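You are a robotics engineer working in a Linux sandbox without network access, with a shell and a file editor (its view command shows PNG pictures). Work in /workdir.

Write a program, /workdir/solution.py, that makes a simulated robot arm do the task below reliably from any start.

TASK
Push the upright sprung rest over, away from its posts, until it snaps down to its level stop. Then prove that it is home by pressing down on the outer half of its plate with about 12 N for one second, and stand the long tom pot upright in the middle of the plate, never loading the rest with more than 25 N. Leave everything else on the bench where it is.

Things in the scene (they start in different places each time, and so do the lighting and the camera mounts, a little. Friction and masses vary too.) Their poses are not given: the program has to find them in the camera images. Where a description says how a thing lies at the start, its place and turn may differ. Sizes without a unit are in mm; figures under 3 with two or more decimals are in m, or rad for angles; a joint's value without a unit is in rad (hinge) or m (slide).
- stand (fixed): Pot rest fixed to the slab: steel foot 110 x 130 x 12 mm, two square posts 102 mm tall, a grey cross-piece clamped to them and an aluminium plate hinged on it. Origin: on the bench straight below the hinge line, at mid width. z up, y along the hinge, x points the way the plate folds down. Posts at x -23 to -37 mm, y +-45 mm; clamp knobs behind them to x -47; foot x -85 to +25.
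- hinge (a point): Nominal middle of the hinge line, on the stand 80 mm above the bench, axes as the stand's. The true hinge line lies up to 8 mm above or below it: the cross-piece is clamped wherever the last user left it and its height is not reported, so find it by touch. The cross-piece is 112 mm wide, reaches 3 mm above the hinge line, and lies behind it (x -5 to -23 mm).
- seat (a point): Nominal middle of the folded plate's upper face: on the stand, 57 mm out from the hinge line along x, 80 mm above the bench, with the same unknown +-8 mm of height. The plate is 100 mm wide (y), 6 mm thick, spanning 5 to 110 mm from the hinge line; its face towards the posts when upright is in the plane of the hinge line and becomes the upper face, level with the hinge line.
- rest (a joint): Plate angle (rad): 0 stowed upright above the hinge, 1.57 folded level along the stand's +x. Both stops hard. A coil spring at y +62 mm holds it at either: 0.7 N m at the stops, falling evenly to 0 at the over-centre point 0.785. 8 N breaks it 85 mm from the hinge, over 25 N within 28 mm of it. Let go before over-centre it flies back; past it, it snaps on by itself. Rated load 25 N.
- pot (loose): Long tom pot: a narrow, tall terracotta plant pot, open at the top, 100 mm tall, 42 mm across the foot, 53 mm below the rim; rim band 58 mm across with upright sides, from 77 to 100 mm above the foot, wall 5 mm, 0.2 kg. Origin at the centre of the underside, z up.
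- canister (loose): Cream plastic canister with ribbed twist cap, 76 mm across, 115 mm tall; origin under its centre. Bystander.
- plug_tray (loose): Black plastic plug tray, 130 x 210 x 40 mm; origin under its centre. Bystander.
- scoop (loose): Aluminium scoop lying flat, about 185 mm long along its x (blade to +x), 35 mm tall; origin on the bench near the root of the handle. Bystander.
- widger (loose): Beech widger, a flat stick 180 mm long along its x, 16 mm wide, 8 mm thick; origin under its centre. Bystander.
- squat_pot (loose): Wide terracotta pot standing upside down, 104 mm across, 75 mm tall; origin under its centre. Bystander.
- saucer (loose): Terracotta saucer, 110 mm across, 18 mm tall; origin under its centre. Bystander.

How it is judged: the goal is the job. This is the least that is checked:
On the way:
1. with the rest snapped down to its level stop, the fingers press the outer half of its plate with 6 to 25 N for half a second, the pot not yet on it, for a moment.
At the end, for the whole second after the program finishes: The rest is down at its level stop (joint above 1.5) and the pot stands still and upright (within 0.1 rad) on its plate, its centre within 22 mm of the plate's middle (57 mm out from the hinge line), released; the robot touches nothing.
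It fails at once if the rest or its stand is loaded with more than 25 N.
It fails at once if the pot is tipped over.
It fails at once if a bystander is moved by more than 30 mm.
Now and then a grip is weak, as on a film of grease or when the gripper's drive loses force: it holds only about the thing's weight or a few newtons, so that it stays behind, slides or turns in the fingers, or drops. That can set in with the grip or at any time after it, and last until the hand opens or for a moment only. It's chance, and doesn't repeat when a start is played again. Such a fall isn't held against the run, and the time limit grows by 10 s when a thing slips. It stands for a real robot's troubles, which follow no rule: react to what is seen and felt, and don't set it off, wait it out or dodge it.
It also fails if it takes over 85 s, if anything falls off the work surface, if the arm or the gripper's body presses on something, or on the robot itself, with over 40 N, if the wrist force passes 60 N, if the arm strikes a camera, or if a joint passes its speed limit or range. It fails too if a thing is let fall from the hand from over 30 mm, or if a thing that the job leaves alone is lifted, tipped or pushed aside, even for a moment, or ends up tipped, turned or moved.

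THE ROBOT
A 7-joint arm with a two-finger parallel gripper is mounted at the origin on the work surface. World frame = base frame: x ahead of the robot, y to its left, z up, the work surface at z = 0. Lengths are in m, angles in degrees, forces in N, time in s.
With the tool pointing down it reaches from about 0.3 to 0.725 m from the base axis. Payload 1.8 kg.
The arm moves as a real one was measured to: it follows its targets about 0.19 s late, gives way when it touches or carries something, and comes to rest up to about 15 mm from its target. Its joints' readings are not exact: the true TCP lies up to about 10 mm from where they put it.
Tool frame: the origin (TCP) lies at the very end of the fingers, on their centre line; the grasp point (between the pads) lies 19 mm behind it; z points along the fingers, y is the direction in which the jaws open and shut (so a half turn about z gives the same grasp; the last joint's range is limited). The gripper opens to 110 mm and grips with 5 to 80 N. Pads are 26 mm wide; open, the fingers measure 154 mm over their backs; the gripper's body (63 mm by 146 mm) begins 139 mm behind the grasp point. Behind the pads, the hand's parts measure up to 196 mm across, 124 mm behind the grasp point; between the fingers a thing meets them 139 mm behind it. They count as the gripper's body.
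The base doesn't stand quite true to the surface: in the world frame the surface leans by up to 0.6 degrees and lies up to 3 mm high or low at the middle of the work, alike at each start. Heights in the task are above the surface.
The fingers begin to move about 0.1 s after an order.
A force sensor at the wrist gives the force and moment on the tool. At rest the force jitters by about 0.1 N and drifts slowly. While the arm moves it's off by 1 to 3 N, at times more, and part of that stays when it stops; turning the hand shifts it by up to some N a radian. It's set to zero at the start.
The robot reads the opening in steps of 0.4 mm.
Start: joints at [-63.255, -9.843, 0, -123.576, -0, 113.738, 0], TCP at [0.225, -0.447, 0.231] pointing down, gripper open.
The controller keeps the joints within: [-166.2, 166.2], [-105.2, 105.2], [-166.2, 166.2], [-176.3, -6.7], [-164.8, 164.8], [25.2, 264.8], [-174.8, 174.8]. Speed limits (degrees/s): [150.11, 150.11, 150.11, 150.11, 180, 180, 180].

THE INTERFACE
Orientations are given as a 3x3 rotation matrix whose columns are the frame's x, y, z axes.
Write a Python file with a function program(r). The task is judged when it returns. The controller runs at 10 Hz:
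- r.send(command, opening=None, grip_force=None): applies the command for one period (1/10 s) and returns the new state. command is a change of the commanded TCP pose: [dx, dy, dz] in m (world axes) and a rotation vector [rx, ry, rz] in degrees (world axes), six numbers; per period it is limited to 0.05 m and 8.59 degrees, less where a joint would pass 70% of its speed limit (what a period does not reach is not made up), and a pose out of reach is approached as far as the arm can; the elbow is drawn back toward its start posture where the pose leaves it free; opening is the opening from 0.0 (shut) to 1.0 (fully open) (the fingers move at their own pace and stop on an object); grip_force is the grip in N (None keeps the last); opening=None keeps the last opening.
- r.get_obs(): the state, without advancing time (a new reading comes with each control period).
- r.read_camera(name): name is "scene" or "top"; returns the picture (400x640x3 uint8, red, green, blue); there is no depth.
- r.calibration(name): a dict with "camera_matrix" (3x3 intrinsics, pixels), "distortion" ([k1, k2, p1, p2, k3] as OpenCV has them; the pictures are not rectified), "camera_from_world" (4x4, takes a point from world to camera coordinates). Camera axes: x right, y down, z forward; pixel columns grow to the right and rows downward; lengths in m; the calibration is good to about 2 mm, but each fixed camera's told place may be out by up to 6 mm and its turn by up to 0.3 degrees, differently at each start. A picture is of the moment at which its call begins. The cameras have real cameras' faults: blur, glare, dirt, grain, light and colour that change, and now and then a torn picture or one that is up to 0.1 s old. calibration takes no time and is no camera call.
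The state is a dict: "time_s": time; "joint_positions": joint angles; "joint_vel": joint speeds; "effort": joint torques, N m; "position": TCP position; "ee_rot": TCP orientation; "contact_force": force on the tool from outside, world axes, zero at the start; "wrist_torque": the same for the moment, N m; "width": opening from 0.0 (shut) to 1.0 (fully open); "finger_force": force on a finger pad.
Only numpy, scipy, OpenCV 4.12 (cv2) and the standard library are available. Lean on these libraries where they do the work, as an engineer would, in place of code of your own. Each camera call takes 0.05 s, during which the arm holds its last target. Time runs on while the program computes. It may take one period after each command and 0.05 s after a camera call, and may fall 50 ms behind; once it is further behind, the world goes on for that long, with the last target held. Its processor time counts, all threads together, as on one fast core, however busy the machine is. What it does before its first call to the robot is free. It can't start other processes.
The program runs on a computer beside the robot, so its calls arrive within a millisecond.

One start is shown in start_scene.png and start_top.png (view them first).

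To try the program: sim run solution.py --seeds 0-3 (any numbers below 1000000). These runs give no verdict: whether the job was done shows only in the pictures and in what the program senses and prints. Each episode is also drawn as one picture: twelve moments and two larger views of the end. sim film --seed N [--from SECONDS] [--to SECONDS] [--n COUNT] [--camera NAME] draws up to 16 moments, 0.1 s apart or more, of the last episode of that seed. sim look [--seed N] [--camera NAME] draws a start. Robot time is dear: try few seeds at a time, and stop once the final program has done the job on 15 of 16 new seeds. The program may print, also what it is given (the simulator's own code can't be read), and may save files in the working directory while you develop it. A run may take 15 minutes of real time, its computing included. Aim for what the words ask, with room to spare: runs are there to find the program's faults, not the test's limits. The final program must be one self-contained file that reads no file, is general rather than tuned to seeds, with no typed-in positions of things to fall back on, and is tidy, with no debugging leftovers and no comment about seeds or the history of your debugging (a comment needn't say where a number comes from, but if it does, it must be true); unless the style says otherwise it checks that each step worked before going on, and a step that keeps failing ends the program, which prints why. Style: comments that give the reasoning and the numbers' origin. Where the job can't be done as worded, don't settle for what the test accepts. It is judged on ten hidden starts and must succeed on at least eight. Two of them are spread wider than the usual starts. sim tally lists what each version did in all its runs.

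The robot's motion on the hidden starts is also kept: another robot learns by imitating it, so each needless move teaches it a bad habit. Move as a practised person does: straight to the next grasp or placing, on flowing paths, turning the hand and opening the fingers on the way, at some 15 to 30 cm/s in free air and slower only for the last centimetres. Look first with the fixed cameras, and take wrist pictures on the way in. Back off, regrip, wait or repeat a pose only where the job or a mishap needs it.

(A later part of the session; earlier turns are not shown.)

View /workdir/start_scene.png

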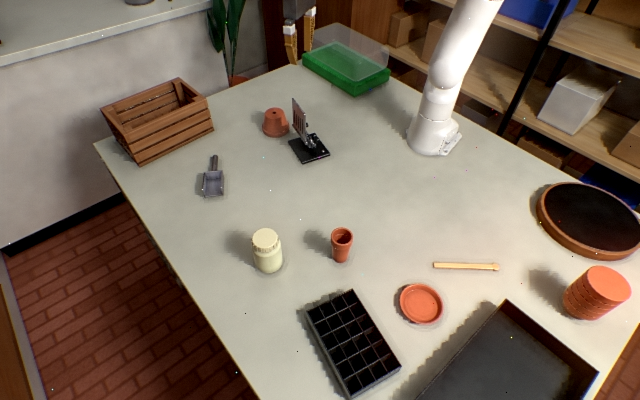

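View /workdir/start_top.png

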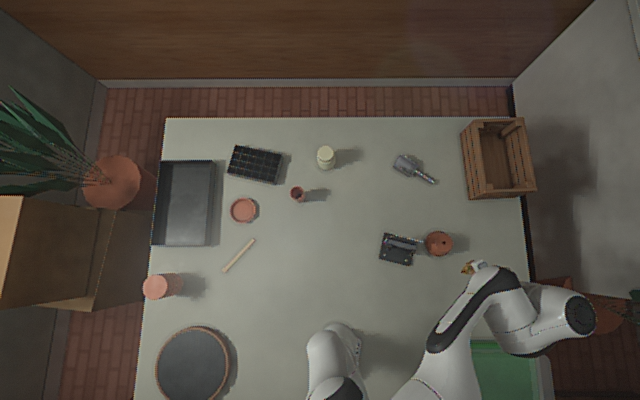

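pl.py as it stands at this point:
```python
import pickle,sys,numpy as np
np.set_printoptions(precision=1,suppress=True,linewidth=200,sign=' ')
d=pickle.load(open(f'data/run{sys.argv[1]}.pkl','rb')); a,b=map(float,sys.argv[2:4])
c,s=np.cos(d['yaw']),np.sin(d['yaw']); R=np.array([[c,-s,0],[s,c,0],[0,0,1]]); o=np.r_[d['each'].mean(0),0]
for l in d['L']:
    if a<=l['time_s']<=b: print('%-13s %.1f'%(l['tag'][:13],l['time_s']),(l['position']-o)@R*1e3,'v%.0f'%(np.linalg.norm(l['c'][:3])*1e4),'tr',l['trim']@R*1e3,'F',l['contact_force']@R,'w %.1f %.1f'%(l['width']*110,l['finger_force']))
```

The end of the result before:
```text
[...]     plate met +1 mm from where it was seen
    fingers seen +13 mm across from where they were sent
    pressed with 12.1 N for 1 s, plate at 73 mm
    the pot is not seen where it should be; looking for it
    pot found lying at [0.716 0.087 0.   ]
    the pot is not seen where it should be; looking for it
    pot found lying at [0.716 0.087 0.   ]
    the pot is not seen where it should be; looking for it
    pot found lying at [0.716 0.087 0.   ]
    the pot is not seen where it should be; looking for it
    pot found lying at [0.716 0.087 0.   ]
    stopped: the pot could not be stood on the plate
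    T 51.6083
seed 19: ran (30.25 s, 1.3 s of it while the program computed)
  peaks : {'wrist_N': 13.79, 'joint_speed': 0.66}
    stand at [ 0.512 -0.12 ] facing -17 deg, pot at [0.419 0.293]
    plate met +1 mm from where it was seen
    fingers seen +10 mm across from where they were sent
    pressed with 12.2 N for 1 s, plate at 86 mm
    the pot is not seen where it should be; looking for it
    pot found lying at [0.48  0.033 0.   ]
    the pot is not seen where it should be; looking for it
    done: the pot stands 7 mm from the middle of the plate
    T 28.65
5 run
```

```bash
cd /workdir; cp pics/$(ls -t pics | grep _18.png| head -1) a.png;  cp pics/$(ls -t pics | grep _16.png| head -1) b.png; python3 pl.py 18 18.5 22.5 | cut -c1-130; python3 pl.py 16 10.5 21 | cut -c1-130
```

View /workdir/a.png

View /workdir/b.png

```text
step/move     18.5 [-143.7 -331.3  223.8] v170 tr [ 0.8  1.   1.6] F [ 0.5  0.1 -0. ] w 98.8 0.0
step/move     18.6 [-135.2 -316.4  222.1] v170 tr [ 1.1  0.8  1.6] F [ 1.   0.   0.2] w 98.8 0.0
step/move     18.7 [-126.7 -301.5  220.2] v169 tr [ 1.3  0.7  1.6] F [ 0.7 -1.5 -0.5] w 98.8 0.0
step/move     18.8 [-118.2 -286.6  218.2] v170 tr [ 1.5  0.5  1.7] F [ 0.4 -1.1  0.5] w 98.8 0.0
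step/move     18.9 [-109.8 -271.3  216.3] v170 tr [ 1.7  0.4  1.7] F [ 0.7 -0.7 -1. ] w 98.8 0.0
step/move     19.0 [-101.7 -256.2  214.5] v170 tr [ 1.8  0.3  1.8] F [ 0.2  1.   0.1] w 98.8 0.0
step/move     19.1 [ -93.8 -241.2  212.8] v170 tr [ 2.   0.2  1.9] F [ 1.8 -0.7 -0.6] w 98.8 0.0
step/move     19.2 [ -86.1 -226.4  211.1] v171 tr [ 2.1  0.2  1.9] F [ 1.1  0.7 -2.6] w 98.8 0.0
step/move     19.3 [ -78.4 -211.3  209.4] v171 tr [ 2.3  0.2  2. ] F [ 1.1 -0.2 -0.9] w 98.8 0.0
step/move     19.4 [ -70.6 -195.7  207.7] v171 tr [ 2.6  0.3  2. ] F [ 0.1 -0.5  0.6] w 98.8 0.0
step/move     19.5 [ -62.8 -179.8  205.9] v171 tr [ 2.7  0.2  2. ] F [ 1.5 -0.  -0.8] w 98.8 0.0
step/move     19.6 [ -55.5 -164.1  204.3] v170 tr [ 2.9  0.2  2.1] F [ 1.3 -0.5 -0.1] w 98.8 0.0
step/move     19.7 [ -48.9 -148.5  203.5] v170 tr [ 3.2  0.1  2.1] F [ 1.6  0.2  0.1] w 98.8 0.0
step/move     19.8 [ -42.7 -133.   203.3] v171 tr [ 3.6  0.   2. ] F [-1.3 -0.9  0.5] w 98.8 0.0
step/move     19.9 [ -36.4 -117.5  203.1] v172 tr [ 4.1 -0.1  1.8] F [ 0.1 -1.   0.7] w 98.8 0.0
step/move     20.0 [ -30.3 -102.1  201.4] v173 tr [ 4.7 -0.1  1.4] F [-1.2  1.   1.2] w 98.8 0.0
step/move     20.1 [-25.  -86.5 198.1] v173 tr [ 5.4 -0.2  1.2] F [ 0.7  0.2  0.5] w 98.8 0.0
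step/move     20.2 [-19.  -71.2 195.1] v174 tr [ 6.3 -0.3  1.3] F [-0.1 -0.8 -0.4] w 98.8 0.0
step/move     20.3 [-10.5 -57.  193.1] v174 tr [ 7.2 -0.3  1.4] F [ 1.1 -0.2 -0.4] w 98.8 0.0
step/move     20.4 [ -0.3 -43.5 191.3] v174 tr [ 7.7 -0.2  1.5] F [-0.1 -0.1  0. ] w 98.8 0.0
step/move     20.5 [  9.1 -29.5 189.4] v174 tr [ 7.9  0.1  1.5] F [-0.1  0.4 -0.8] w 98.8 0.0
step/move     20.6 [ 17.4 -15.2 187.5] v174 tr [ 8.   0.4  1.5] F [-0.8  0.2 -1.5] w 98.8 0.0
step/move     20.7 [ 25.5  -1.1 185.7] v174 tr [ 8.3  0.8  1.6] F [ 1.2  0.3  0.2] w 98.8 0.0
step/move     20.8 [  33.5   13.5  184.1] v175 tr [ 8.5  1.2  1.6] F [ 1.5 -0.6 -0.9] w 98.8 0.0
step/move     20.9 [  41.7   28.7  182.4] v174 tr [ 8.7  1.6  1.6] F [-1.3 -0.4  1.4] w 98.8 0.0
step/move     21.0 [  49.9   44.2  180.7] v174 tr [ 8.8  1.9  1.6] F [-0.8 -0.3 -1.8] w 98.8 0.0
step/move     21.1 [  58.1   59.6  178.8] v173 tr [ 8.9  2.2  1.7] F [ 0.3 -0.8 -1.6] w 98.8 0.0
step/move     21.2 [  66.4   75.   176.9] v172 tr [ 8.9  2.4  1.7] F [-0.8 -0.2  0.3] w 98.8 0.0
step/move     21.3 [  74.4   90.2  174.9] v172 tr [ 8.9  2.6  1.8] F [-0.4  0.4  1.6] w 98.8 0.0
step/move     21.4 [  81.4  105.8  173.2] v172 tr [ 8.9  2.9  1.9] F [ 2.  -0.6  0.8] w 98.8 0.0
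step/move     21.5 [  87.5  121.6  171.9] v172 tr [ 9.1  3.   1.9] F [ 1.  -0.3  0.4] w 98.8 0.0
step/move     21.6 [  93.4  137.   170.7] v175 tr [ 9.8  3.2  1.9] F [ 0.3 -0.8 -0.1] w 98.8 0.0
step/move     21.7 [ 100.7  151.9  169. ] v174 tr [ 10.7   3.5   1.9] F [-0.1 -0.2 -0.4] w 98.8 0.0
step/move     21.8 [ 108.3  166.1  164.5] v168 tr [ 10.3   3.4   1.9] F [ 1.8  0.3  1.1] w 98.8 0.0
step/move     21.9 [ 114.4  177.5  154.9] v169 tr [ 8.8  2.8  1.8] F [ 1.9  1.2  0.1] w 98.8 0.0
step/move     22.0 [ 117.7  184.5  139.7] v171 tr [ 7.5  2.4  1.7] F [ 0.7  0.4 -0. ] w 98.8 0.0
step/move     22.1 [ 118.9  186.8  121.4] v170 tr [ 7.1  2.2  1.7] F [ 0.  -0.1 -0.1] w 98.8 0.0
step/move     22.2 [ 122.5  190.8  116.6] v166 tr [ 7.1  2.1  2. ] F [-3.5 -2.2 16. ] w 98.8 6.8
step/move     22.3 [ 125.   191.1  114.9] v654 tr [-0.5 -0.6  1.8] F [-5.4 -3.  18.5] w 98.8 11.3
step/move     22.4 [ 126.6  191.8  118.8] v241 tr [-3.7 -1.7  2.1] F [-0.4  0.8  1.5] w 98.8 0.4
step/close    10.5 [-54.2 282.1  62. ] v0 tr [ 2.  -0.5  1.1] F [ 0.3  0.2 -0.2] w 98.8 0.0
step/close    10.6 [-54.  282.7  62. ] v0 tr [ 2.  -0.5  1.1] F [ 0.2  0.   0.2] w 83.0 0.0
step/close    10.7 [-53.8 282.8  62. ] v0 tr [ 2.  -0.5  1.1] F [ 0.2  0.5  0.8] w 65.3 0.2
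step/close    10.8 [-53.5 283.   62. ] v0 tr [ 2.  -0.5  1.1] F [ 0.2  0.5  0.6] w 54.3 24.9
step/move     10.9 [-53.3 283.   62. ] v67 tr [-2.9 -2.9  1.4] F [-0.1  0.9  1.4] w 54.3 24.9
step/move     11.0 [-53.4 282.8  62.2] v105 tr [-5.6 -3.8  1.6] F [ 0.1  0.5 -1.6] w 54.3 24.9
step/move     11.1 [-53.6 281.7  63.3] v167 tr [-6.8 -4.   1.4] F [-0.3 -0.2 -2.7] w 54.3 24.9
step/move     11.2 [-53.2 280.2  69.3] v240 tr [-7.5 -4.   1.9] F [ 0.3  1.  -2.9] w 54.3 24.9
step/move     11.3 [-54.5 278.1  82.7] v283 tr [-7.9 -3.8  2.8] F [ 0.7  0.2 -5.7] w 54.3 24.9
step/move     11.4 [-55.9 276.3 105.1] v269 tr [-7.7 -3.4  3.9] F [ 1.3  1.1 -4.4] w 54.3 24.9
step/move     11.5 [-55.8 275.2 134.3] v250 tr [-6.9 -2.6  4.7] F [ 1.8  0.8 -3.6] w 54.3 24.9
step/move     11.6 [-54.5 272.6 164.9] v244 tr [-4.7 -1.4  5.1] F [-0.3  0.9 -2.3] w 54.3 24.9
step/move     11.7 [-50.8 264.  190.9] v247 tr [-2.   0.1  4.8] F [ 0.2  1.3 -0.3] w 54.3 24.9
step/move     11.8 [-43.7 247.9 206.8] v271 tr [-0.1  0.9  4.5] F [ 0.1  1.8  0.7] w 54.3 24.9
step/move     11.9 [-35.  224.6 212.2] v279 tr [ 1.1  1.   4. ] F [ 0.   2.3 -0.6] w 54.3 24.9
step/move     12.0 [-25.9 197.  211.5] v275 tr [ 2.   1.3  3.2] F [-0.4  1.7 -1.8] w 54.3 24.9
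step/move     12.1 [-16.3 168.9 208.3] v272 tr [ 2.9  1.9  3.1] F [-0.  -0.5 -2.1] w 54.3 24.9
step/move     12.2 [ -6.1 142.4 206.1] v271 tr [ 3.7  2.6  3.4] F [-0.2  0.5  0.8] w 60.7 0.0
step/move     12.3 [   4.3  117.5  206.5] v272 tr [ 4.3  3.1  3.7] F [ 0.8 -0.7  1.4] w 61.5 0.0
step/move     12.4 [  14.3   93.4  208. ] v274 tr [ 4.8  3.4  3.7] F [-0.9 -0.9 -0. ] w 35.8 0.0
step/open     12.5 [  23.8   69.5  209.3] v0 tr [ 4.8  3.4  3.7] F [ 1.1 -3.1  0.8] w 5.7 0.0
step/open     12.6 [  31.1   50.9  209.2] v0 tr [ 4.8  3.4  3.7] F [-0.4 -2.7 -1.1] w 31.7 0.0
step/open     12.7 [  34.8   43.7  207.8] v0 tr [ 4.8  3.4  3.7] F [ 1.1 -1.8 -0.4] w 71.3 0.0
step/move     12.8 [  36.5   44.5  206.7] v71 tr [-1.4  5.5  3.3] F [ 0.7 -0.3 -0.4] w 95.5 0.0
step/move     12.9 [  36.4   47.7  206.7] v100 tr [-5.5  6.4  3.6] F [-0.1  1.1 -0.4] w 98.5 0.0
step/move     13.0 [  35.1   50.5  208.3] v149 tr [-7.3  6.   3.7] F [-0.3 -0.5 -1.2] w 98.8 0.0
step/move     13.1 [  33.    52.   215.2] v154 tr [-7.7  5.1  4.4] F [-0.6  0.4 -1.8] w 98.8 0.0
step/move     13.2 [  31.3   52.4  228.4] v99 tr [-6.9  4.4  5.5] F [ 0.   0.1 -0.9] w 98.8 0.0
step/move     13.3 [  30.7   52.6  244.3] v47 tr [-5.   3.8  6.7] F [-1.3  0.3 -0.2] w 98.8 0.0
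step/settle   13.4 [  30.9   52.4  257.3] v15 tr [-3.6  3.3  6.9] F [-0.2  0.2  0.3] w 98.8 0.0
step/move     13.7 [  31.5   51.2  265.4] v57 tr [-2.4  2.9  5.6] F [ 0.3 -0.1  0.1] w 98.8 0.0
step/move     13.8 [  31.5   52.4  264.8] v91 tr [-2.   3.   3.2] F [ 0.5 -0.4  0.5] w 98.8 0.0
step/move     13.9 [  31.1   56.4  262.9] v160 tr [-2.3  2.9  4. ] F [ 0.9 -0.8  0.7] w 98.8 0.0
step/move     14.0 [  28.6   64.6  258.4] v233 tr [-2.3  2.9  3.7] F [ 0.1 -1.5 -0.2] w 98.8 0.0
step/move     14.1 [  25.4   78.6  251. ] v267 tr [-2.   2.6  3.7] F [ 0.5 -1.4  0.8] w 98.8 0.0
step/move     14.2 [  21.4   99.6  241.4] v270 tr [-1.9  2.4  3.9] F [ 1.4  0.3 -0.9] w 98.8 0.0
step/move     14.3 [  15.3  125.9  231.3] v270 tr [-2.   2.1  4.1] F [ 0.3 -0.8 -0.7] w 98.8 0.0
step/move     14.4 [   7.1  153.7  221.7] v267 tr [-2.1  1.5  4.3] F [ 0.6  1.1  0. ] w 98.8 0.0
step/move     14.5 [ -2.3 180.5 212.7] v264 tr [-2.   0.6  4.4] F [ 0.2  0.9 -0.3] w 98.8 0.0
step/move     14.6 [-12.2 205.4 203.9] v263 tr [-1.7 -0.3  4.4] F [-0.2  0.2 -0.6] w 98.8 0.0
step/move     14.7 [-22.  228.8 195. ] v265 tr [-1.1 -1.   4.4] F [ 0.6 -0.  -0. ] w 98.8 0.0
step/move     14.8 [-31.3 251.6 185.7] v266 tr [ 0.6 -1.1  4.3] F [ 0.9  0.3 -1. ] w 98.8 0.0
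step/move     14.9 [-39.6 273.6 174.4] v261 tr [ 2.7 -0.8  4.3] F [-0.2  1.2  1. ] w 98.8 0.0
step/move     15.0 [-46.9 291.  159.4] v204 tr [ 3.7 -0.6  4.6] F [-0.6  0.1  1.5] w 98.8 0.0
step/move     15.1 [-51.7 300.2 140.2] v148 tr [ 3.7 -2.1  3.9] F [-0.7  1.3  1.2] w 98.8 0.0
step/move     15.2 [-53.7 301.2 120. ] v142 tr [ 4.2 -2.8  1.5] F [-1.2  0.7  0.8] w 98.8 0.0
step/move     15.3 [-53.8 298.7 101.9] v128 tr [ 4.9 -3.5  0.4] F [ 0.4  0.4  0.1] w 98.8 0.0
step/move     15.4 [-52.8 295.9  86.9] v89 tr [ 5.1 -3.2  1.2] F [-1.3 -0.1  0. ] w 98.8 0.0
step/move     15.5 [-52.  294.3  75.1] v25 tr [ 4.1 -2.6  2.3] F [ 0.8 -1.2 -0.1] w 98.8 0.0
step/settle   15.6 [-51.8 294.   67.1] v11 tr [ 3.1 -2.1  2.5] F [ 0.1  0.  -0.7] w 98.8 0.0
step/settle   15.7 [-52.1 294.6  63.8] v10 tr [ 2.4 -1.9  1.9] F [ 0.4  0.3 -0.1] w 98.8 0.0
step/close    15.8 [-52.1 295.5  63.5] v0 tr [ 2.4 -1.9  1.9] F [ 0.1  0.3  0.2] w 98.8 0.0
step/close    15.9 [-52.  296.3  63.6] v0 tr [ 2.4 -1.9  1.9] F [ 0.2  0.6  0.3] w 83.0 0.0
step/close    16.0 [-51.9 296.5  63.6] v0 tr [ 2.4 -1.9  1.9] F [ 0.1  0.1  0.1] w 65.3 0.0
step/close    16.1 [-51.8 296.2  63.6] v0 tr [ 2.4 -1.9  1.9] F [ 0.3  0.   0.2] w 36.2 0.0
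step/open     16.2 [-51.7 295.9  63.5] v0 tr [ 2.4 -1.9  1.9] F [ 0.1  0.1  0.1] w 5.7 0.0
step/open     16.3 [-51.6 295.7  63.5] v0 tr [ 2.4 -1.9  1.9] F [ 0.2  0.1  0.1] w 31.7 0.0
step/open     16.4 [-51.6 295.5  63.5] v0 tr [ 2.4 -1.9  1.9] F [ 0.2  0.2  0.1] w 71.7 0.0
step/move     16.5 [-51.5 295.4  63.4] v63 tr [-2.4 -3.8  1.9] F [ 0.2  0.2  0. ] w 95.5 0.0
step/move     16.6 [-51.6 295.2  63.5] v94 tr [-5.  -4.5  1.9] F [ 0.4  0.1 -0.3] w 98.5 0.0
step/move     16.7 [-51.3 295.   65.4] v161 tr [-6.2 -5.   1.9] F [ 0.1 -0.3 -1.1] w 98.8 0.0
step/move     16.8 [-50.  295.   72.2] v226 tr [-6.9 -5.1  2.2] F [ 1.6 -0.2 -1.2] w 98.8 0.0
step/move     16.9 [-51.2 294.   85.7] v228 tr [-7.5 -5.1  2.7] F [ 0.5 -0.3 -1.7] w 98.8 0.0
step/move     17.0 [-52.8 292.8 106.3] v166 tr [-7.3 -4.9  3.3] F [-0.1 -0.6 -0.4] w 98.8 0.0
step/move     17.1 [-53.2 292.1 130.2] v119 tr [-6.6 -3.6  6.1] F [ 0.7  0.1  0.9] w 98.8 0.0
step/move     17.2 [-53.4 291.9 151.3] v44 tr [-5.5 -2.5  6.5] F [-0.3  0.   1.1] w 98.8 0.0
step/settle   17.3 [-53.6 292.3 165.4] v20 tr [-4.5 -1.6  5.1] F [-0.2 -0.6  1.7] w 98.8 0.0
step/move     17.5 [-54.4 293.2 170.1] v13 tr [-4.2 -1.2  3. ] F [ 0.5  0.1  0.3] w 98.8 0.0
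step/move     17.6 [-54.8 293.1 169.6] v89 tr [-4.5 -1.3  1.9] F [ 0.4  0.1 -0.3] w 98.8 0.0
step/move     17.7 [-55.3 292.8 170.5] v173 tr [-5.3 -1.8  2.6] F [ 0.5  0.6 -1.1] w 98.8 0.0
step/move     17.8 [-55.4 292.7 176.1] v206 tr [-5.6 -1.8  2.8] F [ 0.2  0.8 -0.9] w 98.8 0.0
step/move     17.9 [-54.8 292.4 189.3] v206 tr [-7.6 -2.3  3.4] F [ 1.4 -0.7  0.2] w 98.8 0.0
step/move     18.0 [-55.1 289.4 207.7] v202 tr [-8.3 -2.2  4.2] F [-0.7  0.8  1. ] w 98.8 0.0
step/move     18.1 [-58.4 280.7 224.8] v225 tr [-7.8 -1.3  4.8] F [ 0.6  0.9  0. ] w 98.8 0.0
step/move     18.2 [-63.4 265.8 236.5] v266 tr [-7.6 -0.8  5.1] F [ 1.6  0.8  0.3] w 98.8 0.0
step/move     18.3 [-70.3 244.8 241. ] v272 tr [-7.7 -0.7  4.1] F [ 2.   1.2  2.6] w 98.8 0.0
step/move     18.4 [-80.  219.6 240.6] v269 tr [-7.9 -0.3  3.1] F [ 0.8  0.5  1.7] w 98.8 0.0
step/move     18.5 [-92.  193.5 238.5] v267 tr [-7.9  0.3  2.9] F [-0.1 -0.1  0.6] w 98.8 0.0
step/move     18.6 [-104.6  167.9  236.8] v264 tr [-7.6  1.   2.9] F [ 3.   0.3  2. ] w 98.8 0.0
step/move     18.7 [-116.8  142.9  236.2] v264 tr [-7.   1.7  3. ] F [-0.9 -0.6 -0.6] w 98.8 0.0
step/move     18.8 [-128.5  118.6  236.5] v265 tr [-6.4  2.2  3. ] F [-0.8 -1.4  0.4] w 98.8 0.0
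step/move     18.9 [-139.6   94.3  236.9] v266 tr [-5.7  2.6  2.9] F [-0.7 -1.1  1.6] w 98.8 0.0
step/move     19.0 [-150.7   69.8  237.1] v267 tr [-5.   2.9  2.7] F [ 0.7  0.8 -1.4] w 98.8 0.0
step/move     19.1 [-161.7   45.   237. ] v268 tr [-4.3  3.1  2.6] F [-0.9  0.8  0.7] w 98.8 0.0
step/move     19.2 [-172.7   20.   236.8] v268 tr [-3.6  3.2  2.4] F [ 0.8 -2.1 -0.2] w 98.8 0.0
step/move     19.3 [-183.8   -5.   236.5] v269 tr [-2.9  3.2  2.4] F [-0.1 -0.2  0. ] w 98.8 0.0
step/move     19.4 [-195.   -29.8  236.3] v270 tr [-2.3  3.1  2.3] F [ 1.2  1.4  0.1] w 98.8 0.0
step/move     19.5 [-206.3  -54.6  236.2] v271 tr [-1.6  3.   2.3] F [ 0.9  0.  -0.4] w 98.8 0.0
step/move     19.6 [-218.4  -78.8  235.6] v273 tr [-1.   2.6  2.2] F [-0.4  0.2  0. ] w 98.8 0.0
step/move     19.7 [-231.9 -101.8  234.6] v274 tr [-0.3  2.2  2.2] F [ 1.2 -1.  -0.2] w 98.8 0.0
step/move     19.8 [-245.6 -123.9  234.3] v276 tr [ 0.6  1.3  2.4] F [ 0.1  1.1 -2. ] w 98.8 0.0
step/move     19.9 [-258.2 -146.4  235.1] v279 tr [ 1.6  0.2  2.5] F [-0.5 -0.3 -0.6] w 98.8 0.0
step/move     20.0 [-269.5 -169.5  236.4] v281 tr [ 2.5 -1.1  2.4] F [ 0.9  0.5 -1.2] w 98.8 0.0
step/move     20.1 [-280.4 -194.1  237.4] v277 tr [ 3.1 -2.4  2.1] F [-0.3 -0.1  0.5] w 98.8 0.0
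step/move     20.2 [-291.5 -220.   237.7] v234 tr [ 3.5 -3.5  1.9] F [ 0.7 -0.6 -1.2] w 98.8 0.0
step/move     20.3 [-303.1 -245.5  237.4] v135 tr [ 4.9 -5.6  0.9] F [ 1.1 -0.6  0.9] w 98.8 0.0
step/move     20.4 [-312.6 -266.6  236.5] v94 tr [ 5.7 -6.1  0.7] F [-0.6 -0.7  0.1] w 98.8 0.0
step/move     20.5 [-317.7 -281.   235.4] v95 tr [ 6.5 -6.7  0.7] F [ 0.3 -0.7  0.8] w 98.8 0.0
```

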